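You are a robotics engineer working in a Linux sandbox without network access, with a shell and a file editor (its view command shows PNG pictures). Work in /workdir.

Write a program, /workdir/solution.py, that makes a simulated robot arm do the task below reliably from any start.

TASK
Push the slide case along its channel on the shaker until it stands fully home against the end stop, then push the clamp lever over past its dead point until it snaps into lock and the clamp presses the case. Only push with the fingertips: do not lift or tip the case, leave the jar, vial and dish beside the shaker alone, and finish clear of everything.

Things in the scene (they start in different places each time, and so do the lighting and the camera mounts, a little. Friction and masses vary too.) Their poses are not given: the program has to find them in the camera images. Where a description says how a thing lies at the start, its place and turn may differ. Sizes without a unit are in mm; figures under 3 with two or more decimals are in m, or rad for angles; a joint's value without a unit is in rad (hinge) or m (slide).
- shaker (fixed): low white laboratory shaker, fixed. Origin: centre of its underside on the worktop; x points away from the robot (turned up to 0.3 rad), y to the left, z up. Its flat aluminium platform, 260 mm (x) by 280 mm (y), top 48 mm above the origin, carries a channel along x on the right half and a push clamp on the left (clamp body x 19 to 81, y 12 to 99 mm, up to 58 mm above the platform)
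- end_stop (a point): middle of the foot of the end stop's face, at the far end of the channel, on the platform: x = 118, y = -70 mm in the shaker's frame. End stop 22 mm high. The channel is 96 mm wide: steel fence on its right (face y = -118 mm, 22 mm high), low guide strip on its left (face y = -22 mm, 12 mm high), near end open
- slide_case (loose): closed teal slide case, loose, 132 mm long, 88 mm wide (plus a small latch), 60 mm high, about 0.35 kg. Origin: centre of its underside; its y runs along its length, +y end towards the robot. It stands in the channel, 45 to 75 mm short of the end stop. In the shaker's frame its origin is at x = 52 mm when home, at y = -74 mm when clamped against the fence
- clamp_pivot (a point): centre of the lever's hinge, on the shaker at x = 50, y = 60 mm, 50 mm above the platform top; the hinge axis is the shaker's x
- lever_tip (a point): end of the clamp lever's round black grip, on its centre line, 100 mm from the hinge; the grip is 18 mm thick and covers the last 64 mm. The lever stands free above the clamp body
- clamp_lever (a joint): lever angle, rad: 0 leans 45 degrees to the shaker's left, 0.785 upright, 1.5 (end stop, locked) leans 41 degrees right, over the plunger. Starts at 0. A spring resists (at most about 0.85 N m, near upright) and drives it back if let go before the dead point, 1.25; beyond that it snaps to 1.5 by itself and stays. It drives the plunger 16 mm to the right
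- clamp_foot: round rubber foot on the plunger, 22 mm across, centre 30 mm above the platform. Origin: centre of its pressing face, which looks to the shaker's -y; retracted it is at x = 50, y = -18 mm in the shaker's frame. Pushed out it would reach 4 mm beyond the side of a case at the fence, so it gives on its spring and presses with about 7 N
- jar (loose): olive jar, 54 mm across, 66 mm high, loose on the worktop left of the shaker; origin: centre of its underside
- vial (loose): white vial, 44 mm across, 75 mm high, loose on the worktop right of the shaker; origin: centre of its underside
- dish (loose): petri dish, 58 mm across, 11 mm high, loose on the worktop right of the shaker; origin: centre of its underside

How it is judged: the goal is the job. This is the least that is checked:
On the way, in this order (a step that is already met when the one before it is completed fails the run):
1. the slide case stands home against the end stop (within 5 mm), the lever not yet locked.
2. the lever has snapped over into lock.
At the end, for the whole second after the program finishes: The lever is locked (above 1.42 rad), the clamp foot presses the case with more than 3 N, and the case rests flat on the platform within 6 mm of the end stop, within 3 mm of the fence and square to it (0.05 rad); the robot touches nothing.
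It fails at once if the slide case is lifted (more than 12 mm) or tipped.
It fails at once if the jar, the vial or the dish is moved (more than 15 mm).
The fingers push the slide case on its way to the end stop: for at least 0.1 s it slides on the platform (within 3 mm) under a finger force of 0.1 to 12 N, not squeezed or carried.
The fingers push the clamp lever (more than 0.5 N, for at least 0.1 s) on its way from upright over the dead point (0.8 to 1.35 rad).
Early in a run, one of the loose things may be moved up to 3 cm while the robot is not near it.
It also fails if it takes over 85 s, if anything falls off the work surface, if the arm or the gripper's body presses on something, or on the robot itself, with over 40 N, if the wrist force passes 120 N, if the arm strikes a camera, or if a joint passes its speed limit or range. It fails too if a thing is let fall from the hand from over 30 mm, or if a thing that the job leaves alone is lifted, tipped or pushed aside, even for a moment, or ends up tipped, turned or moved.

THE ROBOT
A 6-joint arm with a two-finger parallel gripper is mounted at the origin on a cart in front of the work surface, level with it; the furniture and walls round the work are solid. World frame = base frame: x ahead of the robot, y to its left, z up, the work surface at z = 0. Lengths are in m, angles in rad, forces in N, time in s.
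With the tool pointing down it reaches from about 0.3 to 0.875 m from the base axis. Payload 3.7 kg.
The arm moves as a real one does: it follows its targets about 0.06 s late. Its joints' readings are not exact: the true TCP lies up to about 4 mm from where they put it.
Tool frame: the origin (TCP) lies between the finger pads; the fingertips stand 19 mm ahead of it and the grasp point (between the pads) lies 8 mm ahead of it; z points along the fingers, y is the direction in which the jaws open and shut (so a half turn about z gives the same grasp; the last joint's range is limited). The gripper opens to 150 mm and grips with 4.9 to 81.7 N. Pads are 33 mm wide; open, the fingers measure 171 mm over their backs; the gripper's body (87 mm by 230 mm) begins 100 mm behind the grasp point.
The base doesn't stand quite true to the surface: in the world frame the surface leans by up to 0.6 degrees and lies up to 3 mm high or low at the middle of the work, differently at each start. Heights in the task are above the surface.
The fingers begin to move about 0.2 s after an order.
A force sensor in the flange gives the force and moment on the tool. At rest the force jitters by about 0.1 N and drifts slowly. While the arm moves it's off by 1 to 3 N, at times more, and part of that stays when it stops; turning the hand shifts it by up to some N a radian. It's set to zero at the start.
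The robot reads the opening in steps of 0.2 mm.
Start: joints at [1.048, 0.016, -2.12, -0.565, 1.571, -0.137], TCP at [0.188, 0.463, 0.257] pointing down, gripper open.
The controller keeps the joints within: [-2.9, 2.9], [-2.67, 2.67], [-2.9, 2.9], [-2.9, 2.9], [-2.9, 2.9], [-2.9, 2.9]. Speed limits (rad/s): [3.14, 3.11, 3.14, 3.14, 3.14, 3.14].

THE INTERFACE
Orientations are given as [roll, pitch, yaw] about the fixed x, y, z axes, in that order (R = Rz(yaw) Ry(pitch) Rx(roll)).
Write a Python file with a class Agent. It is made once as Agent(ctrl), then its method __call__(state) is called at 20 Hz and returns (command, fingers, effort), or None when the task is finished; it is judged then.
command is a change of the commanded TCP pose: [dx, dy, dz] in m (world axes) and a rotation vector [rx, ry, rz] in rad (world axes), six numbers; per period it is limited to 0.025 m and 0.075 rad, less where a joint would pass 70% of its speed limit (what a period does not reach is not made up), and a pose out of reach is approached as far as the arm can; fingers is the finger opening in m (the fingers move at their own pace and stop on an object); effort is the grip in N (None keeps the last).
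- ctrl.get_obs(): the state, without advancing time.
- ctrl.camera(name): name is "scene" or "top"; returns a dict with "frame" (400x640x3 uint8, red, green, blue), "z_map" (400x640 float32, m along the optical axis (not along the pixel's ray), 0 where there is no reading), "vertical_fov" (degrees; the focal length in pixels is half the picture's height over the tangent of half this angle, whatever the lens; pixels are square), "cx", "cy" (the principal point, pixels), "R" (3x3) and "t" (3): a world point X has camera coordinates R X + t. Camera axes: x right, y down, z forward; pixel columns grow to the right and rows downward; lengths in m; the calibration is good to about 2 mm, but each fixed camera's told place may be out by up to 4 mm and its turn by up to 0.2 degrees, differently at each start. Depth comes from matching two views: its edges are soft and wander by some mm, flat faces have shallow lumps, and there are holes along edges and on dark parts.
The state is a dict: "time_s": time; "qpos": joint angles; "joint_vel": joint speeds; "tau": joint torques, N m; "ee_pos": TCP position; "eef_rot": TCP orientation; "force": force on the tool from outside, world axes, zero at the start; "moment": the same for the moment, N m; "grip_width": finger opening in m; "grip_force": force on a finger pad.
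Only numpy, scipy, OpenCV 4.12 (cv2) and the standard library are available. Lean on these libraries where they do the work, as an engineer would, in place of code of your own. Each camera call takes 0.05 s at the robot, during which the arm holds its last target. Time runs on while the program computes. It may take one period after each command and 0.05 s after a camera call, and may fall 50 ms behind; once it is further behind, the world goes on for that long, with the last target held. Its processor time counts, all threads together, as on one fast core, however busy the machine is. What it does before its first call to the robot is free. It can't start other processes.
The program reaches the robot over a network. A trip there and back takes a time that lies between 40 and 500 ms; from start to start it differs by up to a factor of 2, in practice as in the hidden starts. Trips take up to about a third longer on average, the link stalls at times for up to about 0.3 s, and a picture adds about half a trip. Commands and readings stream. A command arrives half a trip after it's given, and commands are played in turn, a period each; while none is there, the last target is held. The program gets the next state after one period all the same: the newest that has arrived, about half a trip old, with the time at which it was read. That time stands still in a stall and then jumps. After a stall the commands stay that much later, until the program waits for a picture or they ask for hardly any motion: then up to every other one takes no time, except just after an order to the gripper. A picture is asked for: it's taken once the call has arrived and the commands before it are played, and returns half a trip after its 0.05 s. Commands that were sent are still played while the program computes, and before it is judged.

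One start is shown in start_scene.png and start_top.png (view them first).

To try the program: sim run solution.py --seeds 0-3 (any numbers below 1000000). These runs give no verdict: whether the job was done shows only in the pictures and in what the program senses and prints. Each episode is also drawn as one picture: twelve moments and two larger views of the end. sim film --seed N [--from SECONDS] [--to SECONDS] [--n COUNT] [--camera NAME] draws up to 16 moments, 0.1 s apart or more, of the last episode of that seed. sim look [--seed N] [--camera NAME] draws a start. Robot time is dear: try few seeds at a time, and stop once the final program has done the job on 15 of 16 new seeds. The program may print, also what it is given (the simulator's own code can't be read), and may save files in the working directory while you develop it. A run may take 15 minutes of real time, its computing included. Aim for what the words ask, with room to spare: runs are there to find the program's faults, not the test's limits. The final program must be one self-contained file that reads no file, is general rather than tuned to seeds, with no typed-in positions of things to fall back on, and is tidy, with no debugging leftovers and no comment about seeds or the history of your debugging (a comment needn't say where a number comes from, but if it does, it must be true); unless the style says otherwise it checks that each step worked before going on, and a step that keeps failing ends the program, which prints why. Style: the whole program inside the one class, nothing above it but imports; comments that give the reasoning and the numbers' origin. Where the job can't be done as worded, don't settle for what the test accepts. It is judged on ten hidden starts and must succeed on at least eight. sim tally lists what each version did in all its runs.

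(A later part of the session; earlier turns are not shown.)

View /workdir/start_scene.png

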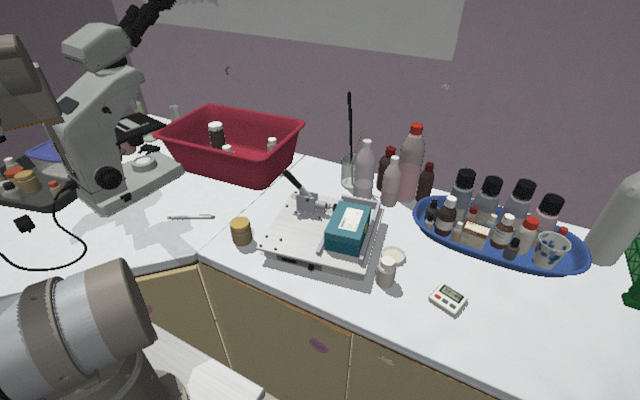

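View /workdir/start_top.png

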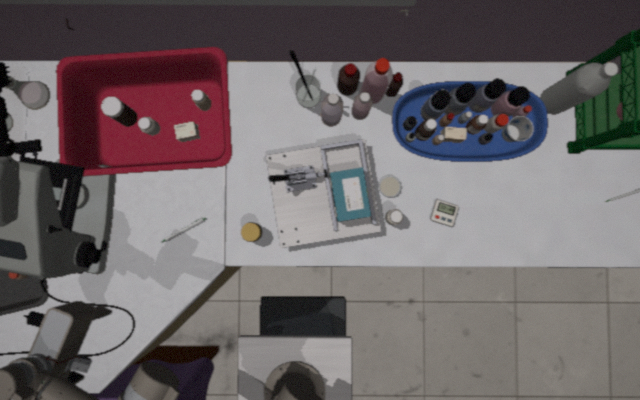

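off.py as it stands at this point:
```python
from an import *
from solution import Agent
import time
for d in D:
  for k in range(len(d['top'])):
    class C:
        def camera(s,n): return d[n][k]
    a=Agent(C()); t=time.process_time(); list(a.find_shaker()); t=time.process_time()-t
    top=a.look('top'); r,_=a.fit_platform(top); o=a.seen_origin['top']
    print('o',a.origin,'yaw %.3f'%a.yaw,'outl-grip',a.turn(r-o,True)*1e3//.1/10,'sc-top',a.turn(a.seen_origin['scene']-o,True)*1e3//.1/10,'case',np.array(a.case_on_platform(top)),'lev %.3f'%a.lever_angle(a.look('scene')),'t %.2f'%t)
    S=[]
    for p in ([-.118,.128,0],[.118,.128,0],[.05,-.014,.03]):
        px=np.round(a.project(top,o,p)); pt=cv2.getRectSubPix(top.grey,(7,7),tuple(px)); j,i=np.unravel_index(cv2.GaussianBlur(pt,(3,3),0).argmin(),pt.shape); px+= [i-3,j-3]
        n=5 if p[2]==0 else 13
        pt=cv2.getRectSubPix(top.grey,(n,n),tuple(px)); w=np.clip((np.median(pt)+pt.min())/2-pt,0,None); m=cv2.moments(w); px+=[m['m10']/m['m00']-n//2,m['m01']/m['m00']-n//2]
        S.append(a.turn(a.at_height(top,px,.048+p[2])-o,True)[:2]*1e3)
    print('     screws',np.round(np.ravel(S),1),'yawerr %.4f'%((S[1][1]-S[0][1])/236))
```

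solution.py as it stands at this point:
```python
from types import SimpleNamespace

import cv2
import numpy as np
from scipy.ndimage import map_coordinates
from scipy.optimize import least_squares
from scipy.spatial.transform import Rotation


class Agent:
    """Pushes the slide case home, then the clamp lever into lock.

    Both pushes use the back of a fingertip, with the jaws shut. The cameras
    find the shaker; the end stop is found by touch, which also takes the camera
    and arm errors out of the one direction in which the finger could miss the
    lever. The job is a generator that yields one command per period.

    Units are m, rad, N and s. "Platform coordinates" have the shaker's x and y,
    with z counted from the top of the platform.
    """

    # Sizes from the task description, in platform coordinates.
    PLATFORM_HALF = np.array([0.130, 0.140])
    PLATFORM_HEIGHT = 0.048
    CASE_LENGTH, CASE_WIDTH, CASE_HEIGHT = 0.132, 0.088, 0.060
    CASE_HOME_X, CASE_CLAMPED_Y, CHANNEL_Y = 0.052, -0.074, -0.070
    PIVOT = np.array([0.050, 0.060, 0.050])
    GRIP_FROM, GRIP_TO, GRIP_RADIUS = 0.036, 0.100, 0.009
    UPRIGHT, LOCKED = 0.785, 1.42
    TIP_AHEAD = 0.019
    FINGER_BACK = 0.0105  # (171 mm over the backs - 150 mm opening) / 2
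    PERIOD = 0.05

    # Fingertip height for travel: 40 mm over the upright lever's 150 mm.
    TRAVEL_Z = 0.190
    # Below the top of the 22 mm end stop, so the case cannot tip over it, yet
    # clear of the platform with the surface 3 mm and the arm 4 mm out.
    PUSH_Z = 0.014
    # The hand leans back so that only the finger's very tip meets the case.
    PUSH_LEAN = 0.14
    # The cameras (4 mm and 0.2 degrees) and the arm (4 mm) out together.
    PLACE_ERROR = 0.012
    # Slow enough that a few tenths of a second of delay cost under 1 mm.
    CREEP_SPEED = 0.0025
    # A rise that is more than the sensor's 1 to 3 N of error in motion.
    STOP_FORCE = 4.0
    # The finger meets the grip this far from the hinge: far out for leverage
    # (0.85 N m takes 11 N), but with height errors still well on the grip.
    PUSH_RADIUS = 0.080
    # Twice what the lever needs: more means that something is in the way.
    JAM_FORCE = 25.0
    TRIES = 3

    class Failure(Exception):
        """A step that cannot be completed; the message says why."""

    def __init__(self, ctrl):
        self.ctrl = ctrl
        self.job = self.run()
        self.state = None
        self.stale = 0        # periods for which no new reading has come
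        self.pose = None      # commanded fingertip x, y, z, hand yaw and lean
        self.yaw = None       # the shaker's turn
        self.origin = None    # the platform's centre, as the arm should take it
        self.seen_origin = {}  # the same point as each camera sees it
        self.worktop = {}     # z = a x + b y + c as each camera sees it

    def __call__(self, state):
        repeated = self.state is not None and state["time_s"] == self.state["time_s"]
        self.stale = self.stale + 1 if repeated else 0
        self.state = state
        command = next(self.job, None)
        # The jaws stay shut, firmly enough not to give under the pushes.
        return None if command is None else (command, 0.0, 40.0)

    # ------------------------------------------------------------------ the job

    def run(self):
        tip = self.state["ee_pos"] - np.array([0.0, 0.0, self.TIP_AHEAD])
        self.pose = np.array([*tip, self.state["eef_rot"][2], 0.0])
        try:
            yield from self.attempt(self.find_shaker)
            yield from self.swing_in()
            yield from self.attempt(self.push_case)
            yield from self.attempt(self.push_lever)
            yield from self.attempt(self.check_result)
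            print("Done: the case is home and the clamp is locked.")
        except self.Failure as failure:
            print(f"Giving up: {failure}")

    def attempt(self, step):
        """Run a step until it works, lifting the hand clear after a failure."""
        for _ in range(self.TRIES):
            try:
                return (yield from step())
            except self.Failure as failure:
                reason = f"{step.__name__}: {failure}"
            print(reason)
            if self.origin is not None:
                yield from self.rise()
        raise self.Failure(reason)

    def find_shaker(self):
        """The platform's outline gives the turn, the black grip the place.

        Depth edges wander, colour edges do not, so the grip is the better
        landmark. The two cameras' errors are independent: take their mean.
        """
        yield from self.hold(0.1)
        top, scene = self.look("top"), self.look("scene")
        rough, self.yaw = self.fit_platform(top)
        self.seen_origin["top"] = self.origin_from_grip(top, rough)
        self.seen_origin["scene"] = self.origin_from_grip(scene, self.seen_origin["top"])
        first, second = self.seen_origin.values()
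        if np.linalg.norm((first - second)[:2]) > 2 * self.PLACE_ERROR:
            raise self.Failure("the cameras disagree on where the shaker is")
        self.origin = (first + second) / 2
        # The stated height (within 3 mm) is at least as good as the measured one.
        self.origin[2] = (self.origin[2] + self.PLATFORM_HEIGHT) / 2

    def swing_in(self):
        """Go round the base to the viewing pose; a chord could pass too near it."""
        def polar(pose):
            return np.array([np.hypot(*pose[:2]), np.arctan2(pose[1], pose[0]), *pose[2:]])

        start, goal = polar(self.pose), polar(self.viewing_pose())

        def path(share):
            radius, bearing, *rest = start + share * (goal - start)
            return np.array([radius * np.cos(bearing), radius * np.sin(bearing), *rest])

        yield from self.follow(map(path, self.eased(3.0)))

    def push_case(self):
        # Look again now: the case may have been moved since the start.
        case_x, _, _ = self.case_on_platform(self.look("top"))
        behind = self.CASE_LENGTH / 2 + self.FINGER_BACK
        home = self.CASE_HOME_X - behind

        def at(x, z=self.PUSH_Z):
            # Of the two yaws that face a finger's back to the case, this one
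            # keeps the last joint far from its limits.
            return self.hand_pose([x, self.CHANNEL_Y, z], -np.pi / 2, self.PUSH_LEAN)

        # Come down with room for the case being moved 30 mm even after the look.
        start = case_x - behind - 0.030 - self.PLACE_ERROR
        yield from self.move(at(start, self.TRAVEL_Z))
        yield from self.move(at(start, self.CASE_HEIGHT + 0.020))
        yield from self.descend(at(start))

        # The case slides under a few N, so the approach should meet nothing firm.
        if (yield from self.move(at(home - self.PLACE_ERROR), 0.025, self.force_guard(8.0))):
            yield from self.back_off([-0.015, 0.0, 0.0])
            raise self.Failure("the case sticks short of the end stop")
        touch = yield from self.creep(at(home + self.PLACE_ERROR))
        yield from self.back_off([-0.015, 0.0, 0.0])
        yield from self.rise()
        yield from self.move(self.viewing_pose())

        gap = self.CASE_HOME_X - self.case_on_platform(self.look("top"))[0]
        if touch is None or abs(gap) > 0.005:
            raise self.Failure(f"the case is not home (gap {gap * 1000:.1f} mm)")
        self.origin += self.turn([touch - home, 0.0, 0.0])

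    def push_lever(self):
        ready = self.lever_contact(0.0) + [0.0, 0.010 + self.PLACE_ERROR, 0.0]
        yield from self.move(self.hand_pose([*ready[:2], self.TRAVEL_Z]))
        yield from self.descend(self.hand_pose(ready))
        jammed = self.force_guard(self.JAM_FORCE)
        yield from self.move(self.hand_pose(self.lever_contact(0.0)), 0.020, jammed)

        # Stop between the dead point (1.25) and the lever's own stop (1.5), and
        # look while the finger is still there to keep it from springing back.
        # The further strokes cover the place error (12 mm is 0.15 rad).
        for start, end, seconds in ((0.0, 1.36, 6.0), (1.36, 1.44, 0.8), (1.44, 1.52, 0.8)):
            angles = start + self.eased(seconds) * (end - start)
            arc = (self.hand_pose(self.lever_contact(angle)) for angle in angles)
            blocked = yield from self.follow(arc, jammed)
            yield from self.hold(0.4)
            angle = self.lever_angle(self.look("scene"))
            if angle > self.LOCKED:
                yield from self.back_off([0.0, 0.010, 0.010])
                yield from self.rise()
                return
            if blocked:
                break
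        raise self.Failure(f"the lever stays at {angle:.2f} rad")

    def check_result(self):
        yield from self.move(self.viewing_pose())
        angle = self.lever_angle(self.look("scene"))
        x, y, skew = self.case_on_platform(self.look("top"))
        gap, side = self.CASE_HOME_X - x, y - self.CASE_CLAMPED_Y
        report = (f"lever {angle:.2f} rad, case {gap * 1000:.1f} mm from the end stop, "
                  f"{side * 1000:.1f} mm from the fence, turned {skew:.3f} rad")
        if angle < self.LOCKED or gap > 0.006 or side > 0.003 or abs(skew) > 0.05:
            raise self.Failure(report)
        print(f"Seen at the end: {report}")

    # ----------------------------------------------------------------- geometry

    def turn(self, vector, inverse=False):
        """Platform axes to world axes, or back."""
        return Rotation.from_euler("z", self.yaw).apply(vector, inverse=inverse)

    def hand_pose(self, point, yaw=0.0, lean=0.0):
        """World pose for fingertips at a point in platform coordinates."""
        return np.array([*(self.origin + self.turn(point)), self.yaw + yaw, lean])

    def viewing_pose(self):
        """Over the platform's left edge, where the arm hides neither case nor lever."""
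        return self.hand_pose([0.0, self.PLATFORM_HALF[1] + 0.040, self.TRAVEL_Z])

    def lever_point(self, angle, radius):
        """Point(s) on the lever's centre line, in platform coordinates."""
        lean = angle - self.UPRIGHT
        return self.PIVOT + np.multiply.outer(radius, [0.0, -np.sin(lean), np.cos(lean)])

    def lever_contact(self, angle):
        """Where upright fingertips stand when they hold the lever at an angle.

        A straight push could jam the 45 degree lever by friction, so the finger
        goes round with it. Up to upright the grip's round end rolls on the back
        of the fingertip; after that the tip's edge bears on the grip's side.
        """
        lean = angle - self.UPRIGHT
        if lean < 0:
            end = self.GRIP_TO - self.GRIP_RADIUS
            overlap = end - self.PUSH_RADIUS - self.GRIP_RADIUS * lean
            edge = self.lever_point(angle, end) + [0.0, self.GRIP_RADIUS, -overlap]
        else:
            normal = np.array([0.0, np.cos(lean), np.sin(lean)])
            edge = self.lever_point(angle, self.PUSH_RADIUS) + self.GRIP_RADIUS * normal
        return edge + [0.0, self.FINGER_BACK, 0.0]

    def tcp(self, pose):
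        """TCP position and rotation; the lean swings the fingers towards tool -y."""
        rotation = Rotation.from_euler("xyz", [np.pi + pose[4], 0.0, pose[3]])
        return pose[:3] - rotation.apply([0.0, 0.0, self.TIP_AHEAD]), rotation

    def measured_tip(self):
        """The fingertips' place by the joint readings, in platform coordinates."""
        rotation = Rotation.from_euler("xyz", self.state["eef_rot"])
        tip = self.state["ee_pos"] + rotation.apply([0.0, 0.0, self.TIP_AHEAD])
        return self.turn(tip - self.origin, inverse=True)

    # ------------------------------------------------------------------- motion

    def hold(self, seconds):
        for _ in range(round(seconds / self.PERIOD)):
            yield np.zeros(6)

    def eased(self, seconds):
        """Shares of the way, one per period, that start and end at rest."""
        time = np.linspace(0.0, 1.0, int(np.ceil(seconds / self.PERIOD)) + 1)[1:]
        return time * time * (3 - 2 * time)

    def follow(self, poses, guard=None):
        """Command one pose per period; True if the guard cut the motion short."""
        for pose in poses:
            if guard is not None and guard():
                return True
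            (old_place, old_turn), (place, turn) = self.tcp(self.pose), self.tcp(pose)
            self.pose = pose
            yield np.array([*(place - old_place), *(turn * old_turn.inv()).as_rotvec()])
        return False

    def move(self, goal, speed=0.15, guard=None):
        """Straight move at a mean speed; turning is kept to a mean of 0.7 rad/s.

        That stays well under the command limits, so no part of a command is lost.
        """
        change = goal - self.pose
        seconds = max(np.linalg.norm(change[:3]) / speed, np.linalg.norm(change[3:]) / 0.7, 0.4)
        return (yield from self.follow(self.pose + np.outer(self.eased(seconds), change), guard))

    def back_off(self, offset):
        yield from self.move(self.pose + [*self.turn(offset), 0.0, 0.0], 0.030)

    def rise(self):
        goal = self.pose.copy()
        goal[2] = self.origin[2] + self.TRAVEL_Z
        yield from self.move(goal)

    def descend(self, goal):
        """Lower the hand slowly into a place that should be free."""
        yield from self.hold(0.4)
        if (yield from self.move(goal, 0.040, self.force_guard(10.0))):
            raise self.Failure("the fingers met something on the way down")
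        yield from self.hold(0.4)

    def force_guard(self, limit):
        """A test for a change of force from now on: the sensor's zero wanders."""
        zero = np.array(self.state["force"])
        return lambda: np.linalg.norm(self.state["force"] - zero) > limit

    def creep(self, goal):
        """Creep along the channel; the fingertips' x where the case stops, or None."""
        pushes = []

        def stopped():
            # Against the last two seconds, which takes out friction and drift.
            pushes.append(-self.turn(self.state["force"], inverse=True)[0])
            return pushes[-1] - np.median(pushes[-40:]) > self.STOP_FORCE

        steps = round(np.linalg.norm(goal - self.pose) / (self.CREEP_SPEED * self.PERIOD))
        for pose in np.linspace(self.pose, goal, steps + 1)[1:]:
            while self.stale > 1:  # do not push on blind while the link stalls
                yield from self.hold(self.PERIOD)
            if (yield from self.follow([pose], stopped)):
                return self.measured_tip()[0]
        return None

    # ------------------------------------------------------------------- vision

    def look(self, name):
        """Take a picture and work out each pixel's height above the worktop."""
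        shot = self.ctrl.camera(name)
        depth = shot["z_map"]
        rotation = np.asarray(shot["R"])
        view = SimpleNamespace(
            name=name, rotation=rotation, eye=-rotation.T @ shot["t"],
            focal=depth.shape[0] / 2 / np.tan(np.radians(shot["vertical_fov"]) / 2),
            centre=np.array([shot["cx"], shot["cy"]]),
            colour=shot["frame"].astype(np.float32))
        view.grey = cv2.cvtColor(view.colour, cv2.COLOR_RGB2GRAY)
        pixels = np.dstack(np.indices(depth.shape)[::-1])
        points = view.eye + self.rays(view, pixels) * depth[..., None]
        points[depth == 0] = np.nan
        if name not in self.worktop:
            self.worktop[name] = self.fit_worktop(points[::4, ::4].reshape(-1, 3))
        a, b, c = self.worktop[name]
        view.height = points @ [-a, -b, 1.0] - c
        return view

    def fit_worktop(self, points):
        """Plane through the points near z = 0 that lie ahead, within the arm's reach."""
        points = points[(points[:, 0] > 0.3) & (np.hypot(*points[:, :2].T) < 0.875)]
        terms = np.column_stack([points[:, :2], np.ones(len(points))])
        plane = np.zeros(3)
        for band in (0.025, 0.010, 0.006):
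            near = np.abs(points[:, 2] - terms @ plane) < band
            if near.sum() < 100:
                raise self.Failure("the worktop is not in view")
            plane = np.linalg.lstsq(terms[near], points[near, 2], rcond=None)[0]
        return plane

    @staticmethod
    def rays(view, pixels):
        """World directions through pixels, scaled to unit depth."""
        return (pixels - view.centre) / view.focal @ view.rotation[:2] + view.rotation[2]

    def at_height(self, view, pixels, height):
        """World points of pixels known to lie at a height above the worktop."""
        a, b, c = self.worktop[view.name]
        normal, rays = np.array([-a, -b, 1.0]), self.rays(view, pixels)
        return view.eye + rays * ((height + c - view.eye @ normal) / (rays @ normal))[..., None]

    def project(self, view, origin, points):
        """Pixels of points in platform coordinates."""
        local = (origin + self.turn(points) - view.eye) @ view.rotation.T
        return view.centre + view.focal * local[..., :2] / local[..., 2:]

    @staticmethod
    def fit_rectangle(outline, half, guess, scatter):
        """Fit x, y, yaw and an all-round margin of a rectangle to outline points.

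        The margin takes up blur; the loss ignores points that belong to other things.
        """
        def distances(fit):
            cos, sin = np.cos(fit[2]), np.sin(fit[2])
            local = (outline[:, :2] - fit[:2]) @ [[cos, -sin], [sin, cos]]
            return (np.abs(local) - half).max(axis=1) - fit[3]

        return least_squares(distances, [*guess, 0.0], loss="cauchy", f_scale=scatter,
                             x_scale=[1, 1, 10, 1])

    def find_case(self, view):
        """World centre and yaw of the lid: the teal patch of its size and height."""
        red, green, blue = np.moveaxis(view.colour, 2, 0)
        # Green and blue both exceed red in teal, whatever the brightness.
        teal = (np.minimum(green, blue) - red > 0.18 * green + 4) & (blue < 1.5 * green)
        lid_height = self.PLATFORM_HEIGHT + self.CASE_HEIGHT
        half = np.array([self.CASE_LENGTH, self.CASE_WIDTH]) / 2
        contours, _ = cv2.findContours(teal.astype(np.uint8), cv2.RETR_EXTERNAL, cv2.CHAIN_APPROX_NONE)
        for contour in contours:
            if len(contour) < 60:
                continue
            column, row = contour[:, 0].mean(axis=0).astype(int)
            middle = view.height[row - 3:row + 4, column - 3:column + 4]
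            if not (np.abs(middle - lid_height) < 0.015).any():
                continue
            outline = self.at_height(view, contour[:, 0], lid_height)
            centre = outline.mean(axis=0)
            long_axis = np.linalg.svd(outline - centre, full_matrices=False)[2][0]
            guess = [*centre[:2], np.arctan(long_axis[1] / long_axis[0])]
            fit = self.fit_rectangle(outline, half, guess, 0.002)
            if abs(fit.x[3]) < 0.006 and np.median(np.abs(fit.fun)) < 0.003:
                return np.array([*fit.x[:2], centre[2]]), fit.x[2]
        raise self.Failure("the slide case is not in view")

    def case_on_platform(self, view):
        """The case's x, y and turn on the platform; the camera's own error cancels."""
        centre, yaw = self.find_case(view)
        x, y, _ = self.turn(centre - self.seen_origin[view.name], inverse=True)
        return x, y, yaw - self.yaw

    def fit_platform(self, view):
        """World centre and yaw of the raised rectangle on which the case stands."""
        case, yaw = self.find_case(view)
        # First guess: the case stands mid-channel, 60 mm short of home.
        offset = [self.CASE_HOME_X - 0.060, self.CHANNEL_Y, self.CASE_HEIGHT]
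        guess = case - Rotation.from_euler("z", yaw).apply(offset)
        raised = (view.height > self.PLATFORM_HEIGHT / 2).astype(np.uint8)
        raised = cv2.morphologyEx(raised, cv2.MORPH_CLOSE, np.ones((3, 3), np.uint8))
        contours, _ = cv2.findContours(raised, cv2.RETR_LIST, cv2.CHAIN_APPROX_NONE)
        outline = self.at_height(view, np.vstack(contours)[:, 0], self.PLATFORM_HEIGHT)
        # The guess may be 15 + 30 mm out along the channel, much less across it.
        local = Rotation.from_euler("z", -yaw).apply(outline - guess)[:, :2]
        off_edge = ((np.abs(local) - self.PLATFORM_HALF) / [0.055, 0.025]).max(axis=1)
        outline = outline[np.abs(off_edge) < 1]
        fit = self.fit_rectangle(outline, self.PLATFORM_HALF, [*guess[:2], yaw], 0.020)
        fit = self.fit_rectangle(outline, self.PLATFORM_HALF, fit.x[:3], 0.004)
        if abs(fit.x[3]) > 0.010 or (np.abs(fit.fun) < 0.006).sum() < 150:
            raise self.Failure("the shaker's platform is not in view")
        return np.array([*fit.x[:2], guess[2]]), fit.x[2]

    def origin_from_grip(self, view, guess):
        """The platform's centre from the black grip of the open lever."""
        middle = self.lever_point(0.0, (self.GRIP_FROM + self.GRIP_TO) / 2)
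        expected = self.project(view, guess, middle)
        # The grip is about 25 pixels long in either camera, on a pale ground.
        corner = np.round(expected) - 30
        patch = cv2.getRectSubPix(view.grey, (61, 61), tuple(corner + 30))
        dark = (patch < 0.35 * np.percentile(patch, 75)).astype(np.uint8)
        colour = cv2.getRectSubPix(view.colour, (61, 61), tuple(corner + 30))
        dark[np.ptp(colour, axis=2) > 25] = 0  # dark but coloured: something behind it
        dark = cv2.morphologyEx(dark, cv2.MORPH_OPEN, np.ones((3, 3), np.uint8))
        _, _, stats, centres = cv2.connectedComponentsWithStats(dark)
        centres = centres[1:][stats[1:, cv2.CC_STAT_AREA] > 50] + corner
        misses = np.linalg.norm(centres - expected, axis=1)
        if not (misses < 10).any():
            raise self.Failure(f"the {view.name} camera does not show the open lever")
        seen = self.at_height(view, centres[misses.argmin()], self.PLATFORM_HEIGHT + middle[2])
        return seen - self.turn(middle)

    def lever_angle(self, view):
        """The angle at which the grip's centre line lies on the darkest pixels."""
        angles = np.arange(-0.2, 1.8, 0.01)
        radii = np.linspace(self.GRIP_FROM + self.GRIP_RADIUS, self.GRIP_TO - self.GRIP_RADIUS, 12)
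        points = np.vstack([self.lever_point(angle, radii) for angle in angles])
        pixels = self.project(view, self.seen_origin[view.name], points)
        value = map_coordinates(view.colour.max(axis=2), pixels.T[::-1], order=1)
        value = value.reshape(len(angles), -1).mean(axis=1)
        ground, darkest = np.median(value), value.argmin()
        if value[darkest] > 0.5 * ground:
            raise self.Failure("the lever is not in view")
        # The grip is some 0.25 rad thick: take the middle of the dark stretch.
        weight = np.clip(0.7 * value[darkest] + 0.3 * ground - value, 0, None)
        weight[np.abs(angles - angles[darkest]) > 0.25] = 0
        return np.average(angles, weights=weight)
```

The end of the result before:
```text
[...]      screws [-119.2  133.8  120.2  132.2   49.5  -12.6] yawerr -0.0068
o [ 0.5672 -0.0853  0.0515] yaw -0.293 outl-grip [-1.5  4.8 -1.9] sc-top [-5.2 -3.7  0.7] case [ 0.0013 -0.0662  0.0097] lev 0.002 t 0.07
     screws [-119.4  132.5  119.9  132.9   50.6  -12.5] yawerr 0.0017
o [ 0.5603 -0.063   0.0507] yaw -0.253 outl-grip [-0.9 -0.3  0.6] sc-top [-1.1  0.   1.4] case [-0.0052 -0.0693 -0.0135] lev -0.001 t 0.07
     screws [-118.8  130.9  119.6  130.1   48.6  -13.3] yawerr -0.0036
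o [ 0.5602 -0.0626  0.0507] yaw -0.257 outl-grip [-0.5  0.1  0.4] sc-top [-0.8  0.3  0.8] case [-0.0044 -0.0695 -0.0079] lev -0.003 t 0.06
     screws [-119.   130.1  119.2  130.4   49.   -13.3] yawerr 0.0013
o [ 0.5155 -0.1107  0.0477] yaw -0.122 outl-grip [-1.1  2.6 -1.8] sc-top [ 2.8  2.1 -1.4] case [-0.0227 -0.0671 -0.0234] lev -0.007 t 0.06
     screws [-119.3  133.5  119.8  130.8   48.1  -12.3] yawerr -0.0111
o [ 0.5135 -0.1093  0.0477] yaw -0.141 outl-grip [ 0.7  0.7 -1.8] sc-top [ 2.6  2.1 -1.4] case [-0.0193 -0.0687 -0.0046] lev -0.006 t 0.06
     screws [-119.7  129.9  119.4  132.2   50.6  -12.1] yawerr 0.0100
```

```bash
cd /workdir; python3 - <<'E'
s=open('solution.py').read()
a=s.index('        """The platform\'s outline gives the turn'); b=s.index('        first, second =')
s=s[:a]+'''        """Find the shaker by its platform's outline and the lever's black grip.

        Depth edges wander from picture to picture, so three outlines are
        averaged. The two cameras' errors are independent: take their mean.
        """
        yield from self.hold(0.1)
        tops = [self.look("top") for _ in range(3)]
        centres, yaws = zip(*map(self.fit_platform, tops))
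        centre, self.yaw = np.mean(centres, axis=0), np.mean(yaws)
        self.seen_origin["top"] = (centre + self.origin_from_grip(tops[-1], centre)) / 2
        self.seen_origin["scene"] = self.origin_from_grip(self.look("scene"), centre)
'''+s[b:]
open('solution.py','w').write(s)
E
cat > mkdbg.sh <<'E'
cp solution.py dbg.py; cat >> dbg.py <<'X'

import pickle, time, os
Base=Agent
class Agent(Base):
    def __init__(s,c):
        super().__init__(c); s.log=[]; s.pics=[]
        class C:
            def camera(_,n):
                p=c.camera(n); s.pics.append((n,s.state['time_s'],p)); return p
        s.ctrl=C()
    def lever_angle(s,v):
        a=super().lever_angle(v); print('t %.1f lever %.3f'%(s.state['time_s'],a)); return a
    def case_on_platform(s,v):
        a=super().case_on_platform(v); print('t %.1f case'%s.state['time_s'],np.round(a,4)); return a
    def creep(s,g):
        r=yield from super().creep(g); print('t %.1f touch'%s.state['time_s'],r and round(r+.0245,4)); return r
    def __call__(s,st):
        r=super().__call__(st)
        if s.origin is not None: s.log.append([st['time_s'],*s.measured_tip()*1e3,*s.turn(s.pose[:3]-s.origin,True)*1e3,*s.turn(st['force'],True),*st['qpos']])
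        if r is None:
            f='/workdir/data/r%d.pkl'%(time.time()*1e3); pickle.dump((np.array(s.log),s.pics),open(f,'wb')); print(f,s.origin,s.yaw)
        return r
X
E
python3 off.py | head -4; sh mkdbg.sh; sim run dbg.py --seeds 0-1
```

```text
o [ 0.5114 -0.0489  0.0482] yaw 0.274 outl-grip [ 0.4  1.1 -0.2] sc-top [ 1.8 -4.7  0.2] case [-0.0146 -0.0682 -0.009 ] lev 0.000 t 0.22
     screws [-119.6  132.5  119.8  131.2   47.7  -12.7] yawerr -0.0056
o [ 0.5105 -0.0486  0.0483] yaw 0.263 outl-grip [ 1.3  1.  -0.2] sc-top [ 1.  -4.6  0.5] case [-0.0135 -0.0689 -0.0006] lev -0.002 t 0.16
     screws [-120.8  130.7  118.6  131.9   48.1  -12.9] yawerr 0.0053
seed 0: ran (39.24 s)
  peaks (forces smoothed over 0.04 s; joint_speed as a share of its limit): {'wrist_N': 18.86, 'joint_speed': 0.36}
  printed:
    t 4.3 case [ 0.0015 -0.069   0.0098]
    t 19.4 touch 0.0019
    t 23.4 case [ 0.0515 -0.0695 -0.0005]
    t 34.9 lever 1.513
    t 37.2 lever 1.514
    t 37.2 case [ 0.0514 -0.0743  0.0031]
    Seen at the end: lever 1.51 rad, case 0.6 mm from the end stop, -0.3 mm from the fence, turned 0.003 rad
    Done: the case is home and the clamp is locked.
    /workdir/data/r1799215775224.pkl [ 0.56936329 -0.08456217  0.05119242] -0.29116361083413456
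seed 1: ran (38.94 s)
  peaks (forces smoothed over 0.04 s; joint_speed as a share of its limit): {'wrist_N': 19.2, 'joint_speed': 0.37}
  printed:
    t 4.1 case [-0.0128 -0.0695  0.0061]
    t 19.4 touch 0.0014
    t 23.4 case [ 0.0526 -0.0694  0.0102]
    t 34.8 lever 1.514
    t 37.0 lever 1.515
    t 37.0 case [ 0.0526 -0.0719  0.0081]
    Seen at the end: lever 1.52 rad, case -0.6 mm from the end stop, 2.1 mm from the fence, turned 0.008 rad
    Done: the case is home and the clamp is locked.
    /workdir/data/r1799215775524.pkl [ 0.51143579 -0.04803308  0.04821431] 0.2594823806743988
seed 0 drawn, picture: /workdir/pics/film_9_0.png
seed 1 drawn, picture: /workdir/pics/film_9_1.png
2 run
```

```bash
cd /workdir; cat > pl.py <<'E'
import numpy as np,pickle,glob,cv2,sys
np.set_printoptions(precision=2,suppress=True,linewidth=200)
fs=sorted(glob.glob('data/r*.pkl'))[-int(sys.argv[1]):]; I=[]
H=400 if len(fs)<4 else 200
for f in fs:
    L,p=pickle.load(open(f,'rb')); im=np.full((H,1800,3),255,np.uint8)
    for v in range(-20,21,10): cv2.line(im,(0,int(H/2-v*H/50)),(1800,int(H/2-v*H/50)),(200,200,200))
    for t in range(0,45,5): cv2.putText(im,str(t),(t*40,12),0,.4,0)
    for k,c in zip((7,8,9),((0,0,255),(0,160,0),(255,0,0))):
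        cv2.polylines(im,[np.c_[L[:,0]*40,H/2-L[:,k]*H/50].astype(np.int32)],False,c)
    I.append(im)
    if len(sys.argv)>2:
        m=np.where(L[:,3]<20)[0]; i=m[L[m,7].argmin()]; print(L[i-14:i+7,:10]); print(L[:,10:].min(0),L[:,10:].max(0))
cv2.imwrite('pics/f.png',np.vstack(I))
E
python3 pl.py 2 v
```

View /workdir/pics/f.png

View /workdir/pics/film_9_1.png

```text
[[ 18.97 -23.34 -69.85  14.2  -22.5  -70.    14.     1.77 -18.14   0.24]
 [ 19.01 -23.24 -69.86  14.2  -22.37 -70.    14.     1.92 -18.41  -0.04]
 [ 19.06 -23.11 -69.86  14.2  -22.25 -70.    14.     2.   -18.51   0.51]
 [ 19.11 -22.98 -69.85  14.21 -22.12 -70.    14.     2.25 -18.47   0.49]
 [ 19.16 -22.86 -69.87  14.2  -22.   -70.    14.     1.57 -18.26   0.61]
 [ 19.22 -22.8  -69.81  14.16 -21.87 -70.    14.     0.35 -17.44   1.87]
 [ 19.27 -22.74 -69.78  14.14 -21.75 -70.    14.    -0.24 -17.49   2.13]
 [ 19.32 -22.65 -69.75  14.15 -21.62 -70.    14.    -0.95 -17.37   2.66]
 [ 19.36 -22.59 -69.74  14.15 -21.97 -70.    14.    -2.78 -17.51   3.53]
 [ 19.4  -22.56 -69.73  14.13 -22.93 -70.    14.    -4.3  -17.74   5.49]
 [ 19.47 -22.54 -69.73  14.11 -24.36 -70.    14.    -6.45 -17.47   7.62]
 [ 19.52 -22.53 -69.72  14.09 -26.13 -70.    14.    -7.7  -17.2    9.33]
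 [ 19.54 -22.52 -69.71  14.08 -28.11 -70.    14.    -8.47 -17.4   10.07]
 [ 19.59 -22.5  -69.72  14.07 -30.14 -70.    14.   -10.21 -17.07  11.53]
 [ 19.64 -22.48 -69.71  14.07 -32.12 -70.    14.   -11.8  -16.76  13.3 ]
 [ 19.7  -22.5  -69.71  14.04 -33.89 -70.    14.   -10.85 -16.96  12.27]
 [ 19.75 -22.75 -69.7   13.89 -35.32 -70.    14.     2.37 -18.26  -0.15]
 [ 19.81 -23.55 -69.6   13.81 -36.28 -70.    14.     3.4  -18.13   0.04]
 [ 19.86 -25.24 -69.41  13.54 -36.62 -70.    14.     3.02 -18.38  -0.13]
 [ 19.91 -27.55 -69.29  13.27 -36.62 -70.    14.89   3.15 -18.31   0.24]
 [ 19.97 -30.33 -69.31  13.2  -36.62 -70.    17.46   3.22 -18.48   0.52]]
[-0.43 -0.15 -2.65 -1.73  1.57 -0.14] [ 1.05  0.55 -1.63 -0.45  1.62  1.46]
[[ 18.91 -23.77 -69.63  14.62 -23.38 -70.    14.    -9.11   8.54  -1.52]
 [ 18.95 -23.65 -69.65  14.63 -23.25 -70.    14.    -8.91   8.7   -1.63]
 [ 19.   -23.52 -69.64  14.63 -23.13 -70.    14.    -9.16   8.7   -1.44]
 [ 19.06 -23.39 -69.65  14.63 -23.   -70.    14.    -9.25   8.71  -1.52]
 [ 19.09 -23.33 -69.65  14.61 -22.87 -70.    14.    -9.7    8.47  -1.31]
 [ 19.15 -23.28 -69.71  14.59 -22.75 -70.    14.   -10.36   8.29  -0.91]
 [ 19.19 -23.24 -69.76  14.58 -22.63 -70.    14.   -10.72   8.45  -0.33]
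 [ 19.26 -23.16 -69.85  14.58 -22.5  -70.    14.   -11.81   7.9    0.16]
 [ 19.31 -23.12 -69.93  14.57 -22.38 -70.    14.   -12.23   7.82   0.85]
 [ 19.36 -23.06 -69.99  14.57 -22.72 -70.    14.   -13.47   8.16   1.33]
 [ 19.4  -23.04 -70.04  14.56 -23.68 -70.    14.   -14.26   7.96   2.2 ]
 [ 19.45 -23.01 -70.06  14.53 -25.11 -70.    14.   -15.77   8.14   3.73]
 [ 19.51 -22.98 -70.09  14.55 -26.88 -70.    14.   -16.92   8.88   5.06]
 [ 19.55 -22.99 -70.1   14.52 -28.86 -70.    14.   -17.93   9.42   5.84]
 [ 19.61 -22.98 -70.09  14.5  -30.89 -70.    14.   -18.73   9.61   6.79]
 [ 19.66 -22.99 -70.1   14.52 -32.87 -70.    14.   -17.61   8.58   6.73]
 [ 19.71 -23.13 -69.94  14.48 -34.64 -70.    14.    -9.79   7.1    0.16]
 [ 19.75 -23.51 -69.38  14.36 -36.07 -70.    14.    -8.08   8.2   -0.79]
 [ 19.81 -25.43 -69.03  14.05 -37.03 -70.    14.    -7.4    7.9   -0.84]
 [ 19.86 -27.76 -68.9   13.84 -37.38 -70.    14.    -7.67   8.59  -1.29]
 [ 19.91 -30.17 -68.9   13.82 -37.38 -70.    14.89  -7.4    9.05  -0.84]]
[-0.59 -0.22 -2.7  -1.7   1.57 -0.39] [ 1.05  0.52 -1.99 -0.55  1.68  0.9 ]
```

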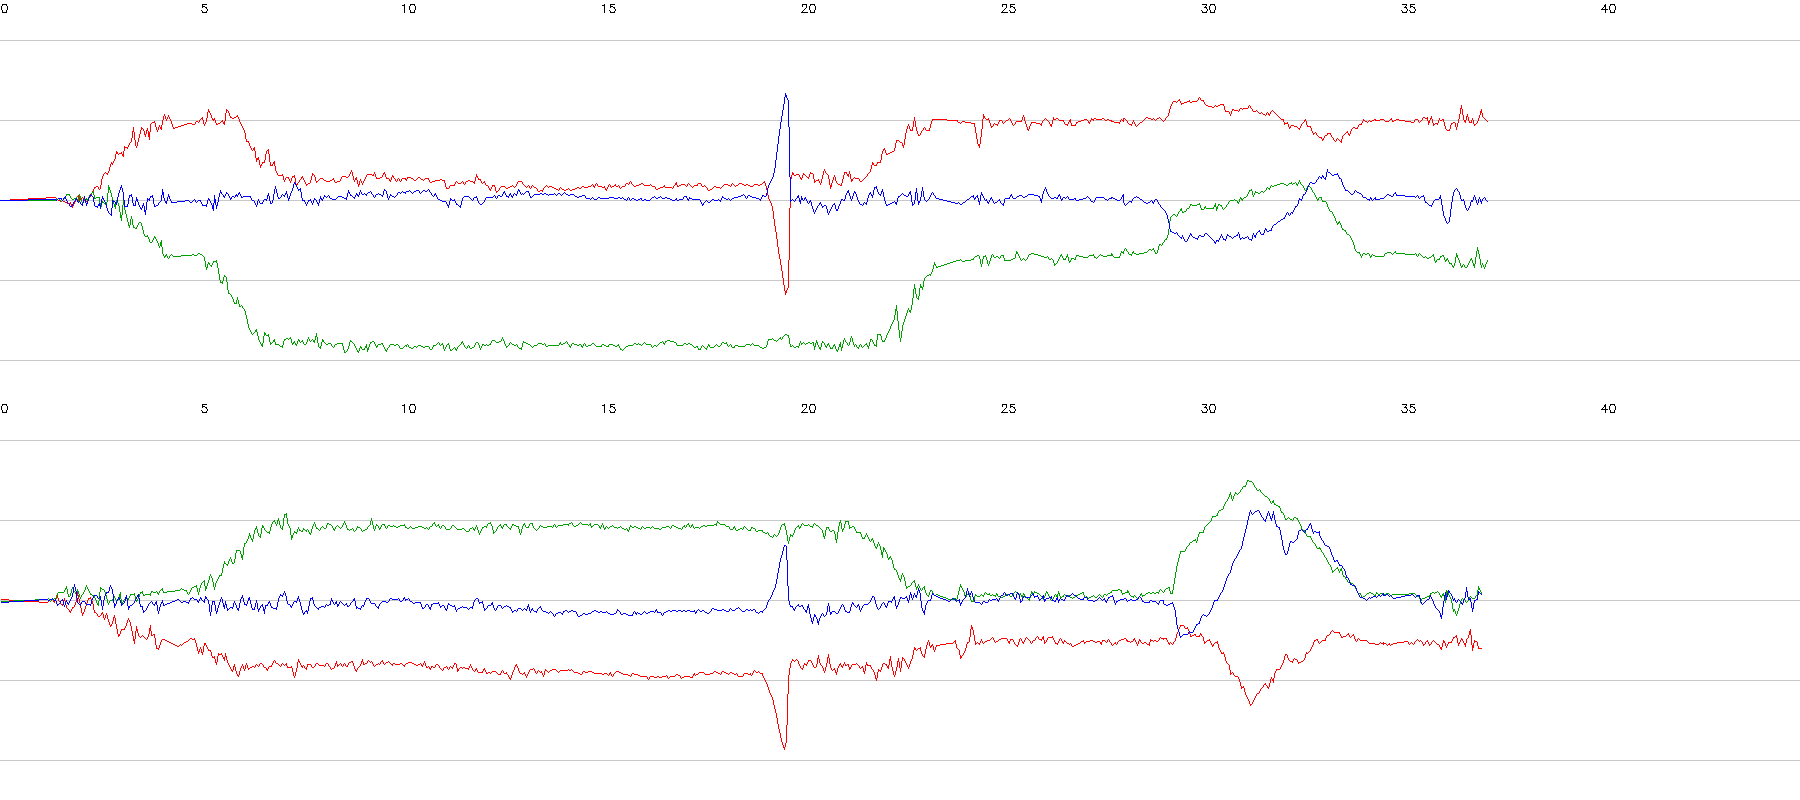

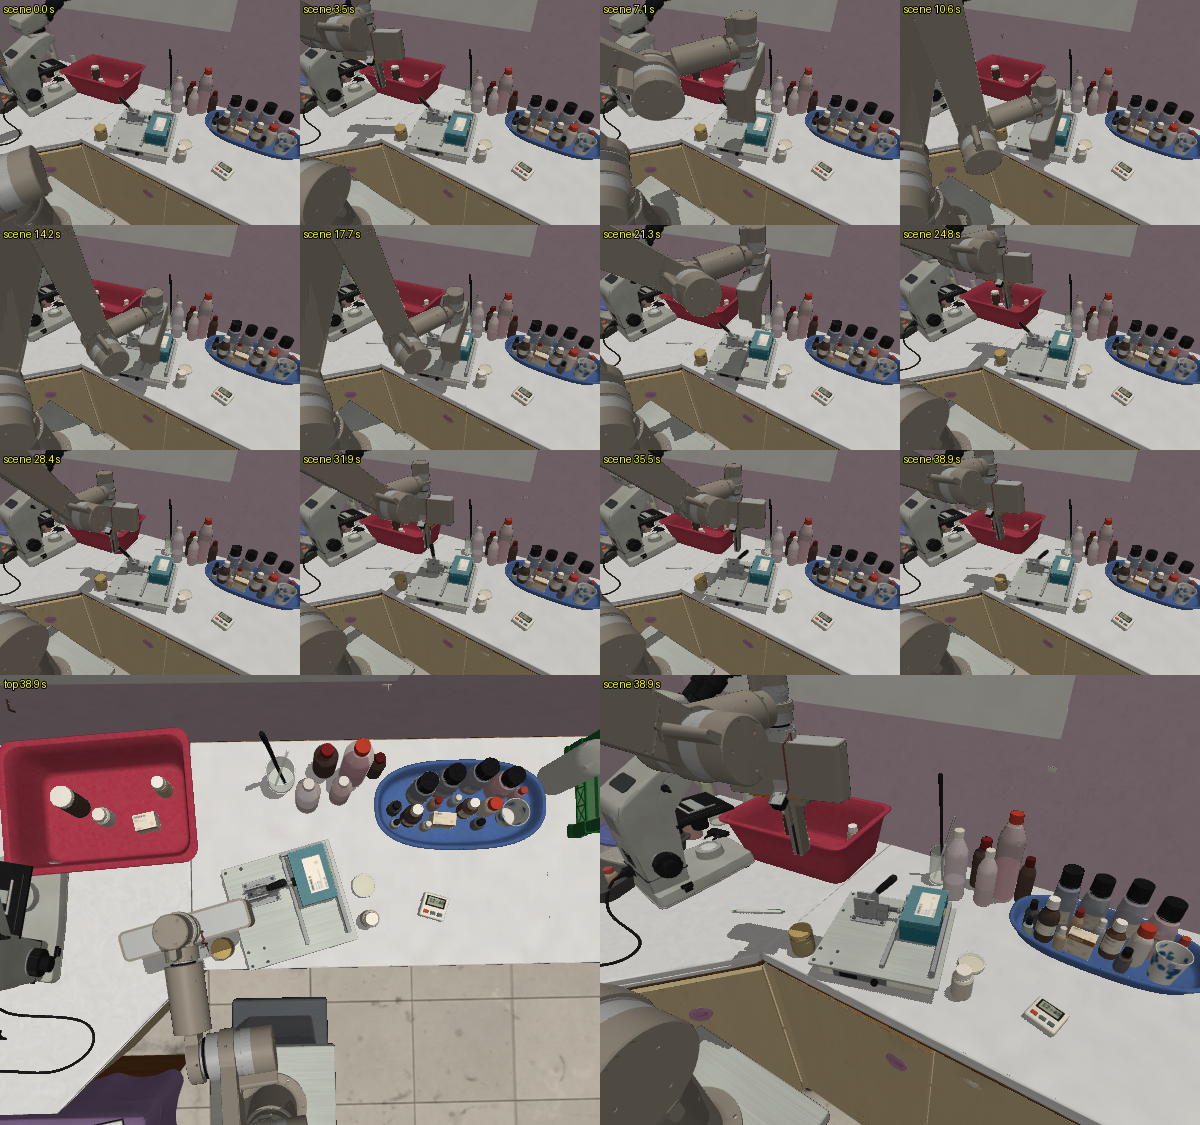

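```bash
cd /workdir; python3 - <<'E'
s=open('solution.py').read()
def r(a,b):
    global s
    assert s.count(a)==1,a
    s=s.replace(a,b)
r("PUSH_LEAN = 0.14","PUSH_LEAN = 0.08")
r('''    # Slow enough that a few tenths of a second of delay cost under 1 mm.
    CREEP_SPEED = 0.0025
    # A rise that is more than the sensor's 1 to 3 N of error in motion.
    STOP_FORCE = 4.0
''','''    # At the end stop the force rises by about 10 N/mm (measured), so at this
    # speed a delay of 0.3 s adds under 5 N.
    CREEP_SPEED = 0.0015
    # Well above the sensor's scatter while creeping (measured: under 1 N).
    STOP_FORCE = 3.0
''')
r('''    # Twice what the lever needs: more means that something is in the way.
    JAM_FORCE = 25.0
''','''    # Sideways error up to which the finger still rubs up the grip, not down it.
    UPWARD_SLIP = 0.008
    # Twice what the lever needs with friction: more means something is in the way.
    JAM_FORCE = 30.0
''')
r('''        # Come down with room for the case being moved 30 mm even after the look.
        start = case_x - behind - 0.030 - self.PLACE_ERROR
''','''        # Leave room for the case being moved 30 mm even after the look, to at
        # most 75 + 30 mm from home; further back would only cramp the elbow.
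        room = np.clip(case_x - (self.CASE_HOME_X - 0.105), 0.0, 0.030)
        start = case_x - behind - room - self.PLACE_ERROR
''')
r('''        of the fingertip; after that the tip's edge bears on the grip's side.
''','''        of the fingertip, which rises a little faster so that friction helps;
        after that the tip's edge bears on the grip's side.
''')
r('''            overlap = end - self.PUSH_RADIUS - self.GRIP_RADIUS * lean
''','''            overlap = (end - self.PUSH_RADIUS - self.GRIP_RADIUS * lean
                       - self.UPWARD_SLIP * np.tan(lean))
''')
open('solution.py','w').write(s)
E
sh mkdbg.sh; sim run dbg.py --seeds 1-4; python3 pl.py 4
```

View /workdir/pics/f.png

```text
seed 1: ran (42.48 s)
  peaks (forces smoothed over 0.04 s; joint_speed as a share of its limit): {'wrist_N': 10.85, 'joint_speed': 0.34}
  printed:
    t 4.1 case [-0.0128 -0.0695  0.0061]
    t 22.7 touch 0.0012
    t 26.6 case [ 0.0525 -0.0694  0.0101]
    t 38.3 lever 1.513
    t 40.5 lever 1.514
    t 40.5 case [ 0.0525 -0.0718  0.0111]
    Seen at the end: lever 1.51 rad, case -0.5 mm from the end stop, 2.2 mm from the fence, turned 0.011 rad
    Done: the case is home and the clamp is locked.
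    /workdir/data/r1799216273082.pkl [ 0.5112383  -0.04808551  0.04821431] 0.2594823806743988
seed 2: ran (41.75 s)
  peaks (forces smoothed over 0.04 s; joint_speed as a share of its limit): {'wrist_N': 10.73, 'joint_speed': 0.33}
  printed:
    t 4.3 case [-0.0067 -0.0698 -0.0089]
    t 21.8 touch -0.0004
    t 25.7 case [ 0.0497 -0.068  -0.0061]
    t 37.4 lever 1.529
    t 39.8 lever 1.529
    t 39.8 case [ 0.0496 -0.0742 -0.0012]
    Seen at the end: lever 1.53 rad, case 2.4 mm from the end stop, -0.2 mm from the fence, turned -0.001 rad
    Done: the case is home and the clamp is locked.
    /workdir/data/r1799216287960.pkl [ 0.56117782 -0.11192654  0.04748833] -0.2438313369796499
seed 3: ran (43.43 s)
  peaks (forces smoothed over 0.04 s; joint_speed as a share of its limit): {'wrist_N': 12.73, 'joint_speed': 0.33}
  printed:
    t 4.2 case [-0.02   -0.0683 -0.0179]
    t 23.6 touch 0.0015
    t 27.6 case [ 0.0505 -0.0666  0.0061]
    t 39.2 lever 1.484
    t 41.5 lever 1.488
    t 41.5 case [ 0.0502 -0.0716  0.0024]
    Seen at the end: lever 1.49 rad, case 1.8 mm from the end stop, 2.4 mm from the fence, turned 0.002 rad
    Done: the case is home and the clamp is locked.
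    /workdir/data/r1799216277399.pkl [ 0.53456968 -0.10903819  0.04995864] 0.052795224116690874
seed 4: ran (44.95 s)
  peaks (forces smoothed over 0.04 s; joint_speed as a share of its limit): {'wrist_N': 11.21, 'joint_speed': 0.34}
  printed:
    t 4.0 case [-0.0051 -0.0695 -0.0157]
    t 25.4 touch 0.0056
    t 29.4 case [ 0.051  -0.0683  0.0008]
    t 41.0 lever 1.514
    t 43.1 lever 1.515
    t 43.1 case [ 0.0506 -0.0724 -0.0041]
    Seen at the end: lever 1.51 rad, case 1.4 mm from the end stop, 1.6 mm from the fence, turned -0.004 rad
    Done: the case is home and the clamp is locked.
    /workdir/data/r1799216284586.pkl [ 0.56591289 -0.0642407   0.05078918] -0.25205740474660515
seed 1 drawn, picture: /workdir/pics/film_13_1.png
seed 2 drawn, picture: /workdir/pics/film_13_2.png
seed 3 drawn, picture: /workdir/pics/film_13_3.png
seed 4 drawn, picture: /workdir/pics/film_13_4.png
4 run
```

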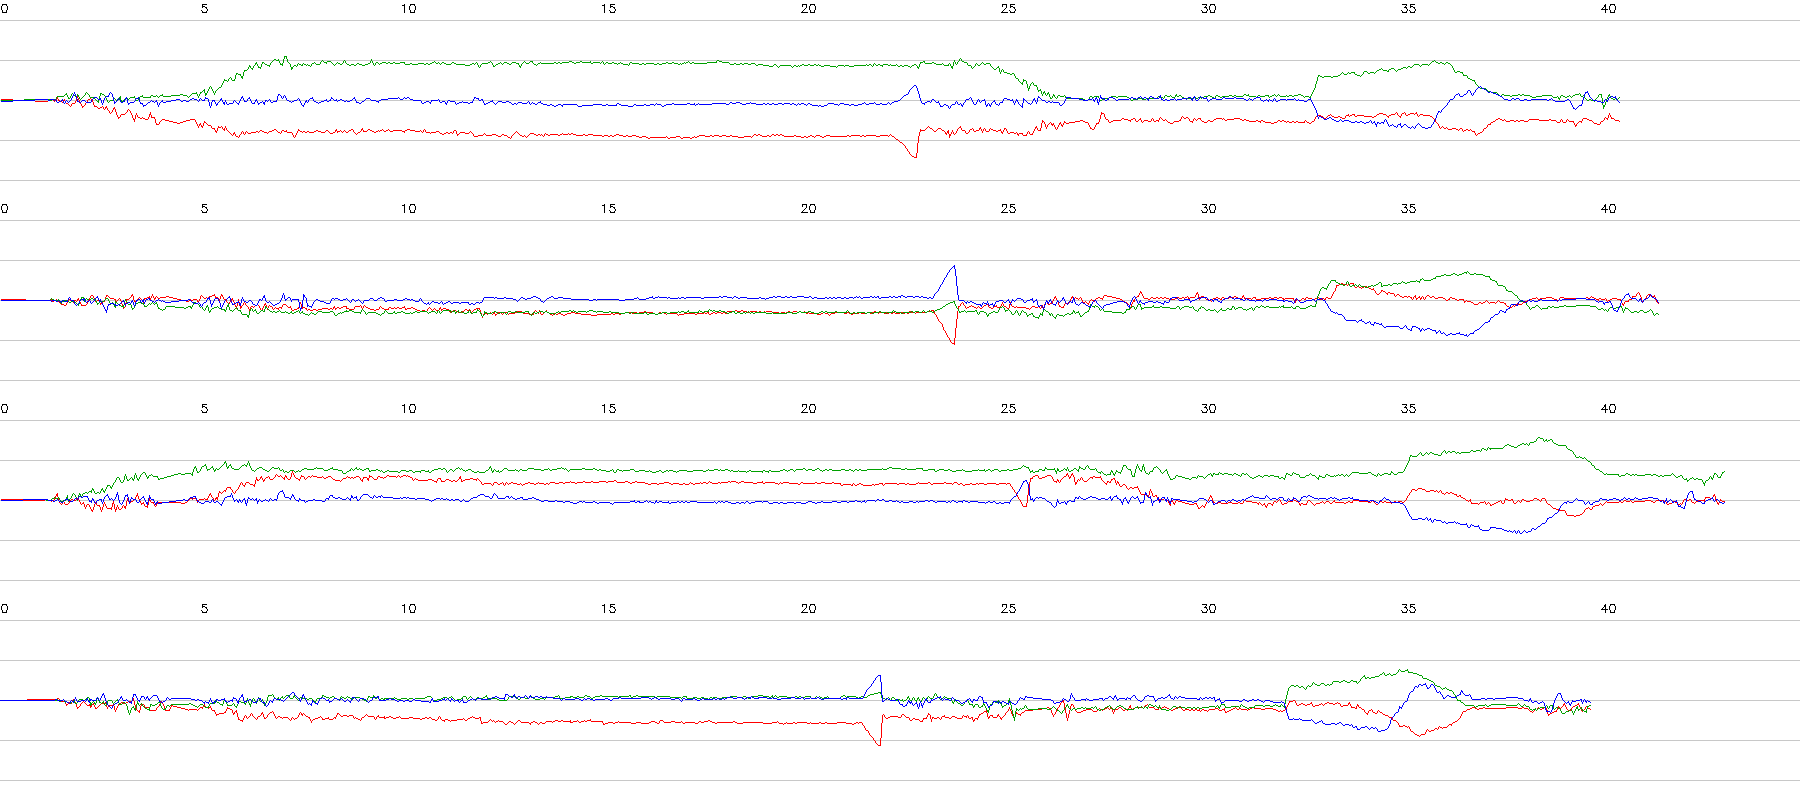

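```bash
cd /workdir; python3 - <<'E'
s=open('solution.py').read()
def r(a,b):
    global s
    assert s.count(a)==1,a
    s=s.replace(a,b)
r("self.creep(at(home + self.PLACE_ERROR))","self.creep(at(home + 1.5 * self.PLACE_ERROR))")
r('''        if angle < self.LOCKED or gap > 0.006 or side > 0.003 or''','''        # Sideways: the task's 3 mm, plus 2 mm because a pixel spans 2.7 mm.
        if angle < self.LOCKED or gap > 0.006 or side > 0.005 or''')
r('''rises by about 10 N/mm (measured), so at this
    # speed a delay of 0.3 s adds under 5 N.''','''rises by about 10 N/mm (measured), so at this
    # speed a delay of 0.3 s adds only about 5 N.''')
open('solution.py','w').write(s)
E
sim run solution.py --seeds 100-103; sim run solution.py --seeds 104-107; sim film --seed 100 --from 30 --to 41 --n 12
```

```text
seed 100: ran (3.83 s)
  peaks (forces smoothed over 0.04 s; joint_speed as a share of its limit): {'wrist_N': 0.04, 'joint_speed': 0.0}
  printed:
    find_shaker: the top camera does not show the open lever
    find_shaker: the top camera does not show the open lever
    find_shaker: the top camera does not show the open lever
    Giving up: find_shaker: the top camera does not show the open lever
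seed 101: ran (43.91 s)
  peaks (forces smoothed over 0.04 s; joint_speed as a share of its limit): {'wrist_N': 11.34, 'joint_speed': 0.34}
  printed:
    Seen at the end: lever 1.49 rad, case -0.2 mm from the end stop, 1.5 mm from the fence, turned 0.009 rad
    Done: the case is home and the clamp is locked.
seed 102: ran (41.94 s, 0.06 s of it while the program computed)
  peaks (forces smoothed over 0.04 s; joint_speed as a share of its limit): {'wrist_N': 10.54, 'joint_speed': 0.37}
  printed:
    Seen at the end: lever 1.52 rad, case 0.9 mm from the end stop, 0.2 mm from the fence, turned 0.001 rad
    Done: the case is home and the clamp is locked.
seed 103: ran (41.07 s)
  peaks (forces smoothed over 0.04 s; joint_speed as a share of its limit): {'wrist_N': 10.64, 'joint_speed': 0.28}
  printed:
    Seen at the end: lever 1.52 rad, case 2.4 mm from the end stop, 2.0 mm from the fence, turned -0.014 rad
    Done: the case is home and the clamp is locked.
seed 100 drawn, picture: /workdir/pics/film_17_100.png
seed 101 drawn, picture: /workdir/pics/film_17_101.png
seed 102 drawn, picture: /workdir/pics/film_17_102.png
seed 103 drawn, picture: /workdir/pics/film_17_103.png
4 run
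seed 104: ran (65.41 s)
  peaks (forces smoothed over 0.04 s; joint_speed as a share of its limit): {'wrist_N': 9.15, 'joint_speed': 0.34}
  printed:
    push_case: the case is not home (gap 5.4 mm)
    push_case: the case is not home (gap 5.4 mm)
    push_case: the case is not home (gap 5.5 mm)
    Giving up: push_case: the case is not home (gap 5.5 mm)
seed 105: ran (43.15 s)
  peaks (forces smoothed over 0.04 s; joint_speed as a share of its limit): {'wrist_N': 10.22, 'joint_speed': 0.3}
  printed:
    Seen at the end: lever 1.54 rad, case 2.2 mm from the end stop, 1.6 mm from the fence, turned -0.000 rad
    Done: the case is home and the clamp is locked.
seed 106: ran (43.18 s)
  peaks (forces smoothed over 0.04 s; joint_speed as a share of its limit): {'wrist_N': 10.51, 'joint_speed': 0.3}
  printed:
    Seen at the end: lever 1.51 rad, case 3.0 mm from the end stop, -1.1 mm from the fence, turned -0.006 rad
    Done: the case is home and the clamp is locked.
seed 107: ran (41.04 s)
  peaks (forces smoothed over 0.04 s; joint_speed as a share of its limit): {'wrist_N': 11.81, 'joint_speed': 0.37}
  printed:
    Seen at the end: lever 1.53 rad, case 1.3 mm from the end stop, 0.1 mm from the fence, turned 0.004 rad
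    Done: the case is home and the clamp is locked.
seed 104 drawn, picture: /workdir/pics/film_21_104.png
seed 105 drawn, picture: /workdir/pics/film_21_105.png
seed 106 drawn, picture: /workdir/pics/film_21_106.png
seed 107 drawn, picture: /workdir/pics/film_21_107.png
4 run
picture: /workdir/pics/part_0_100.png
```

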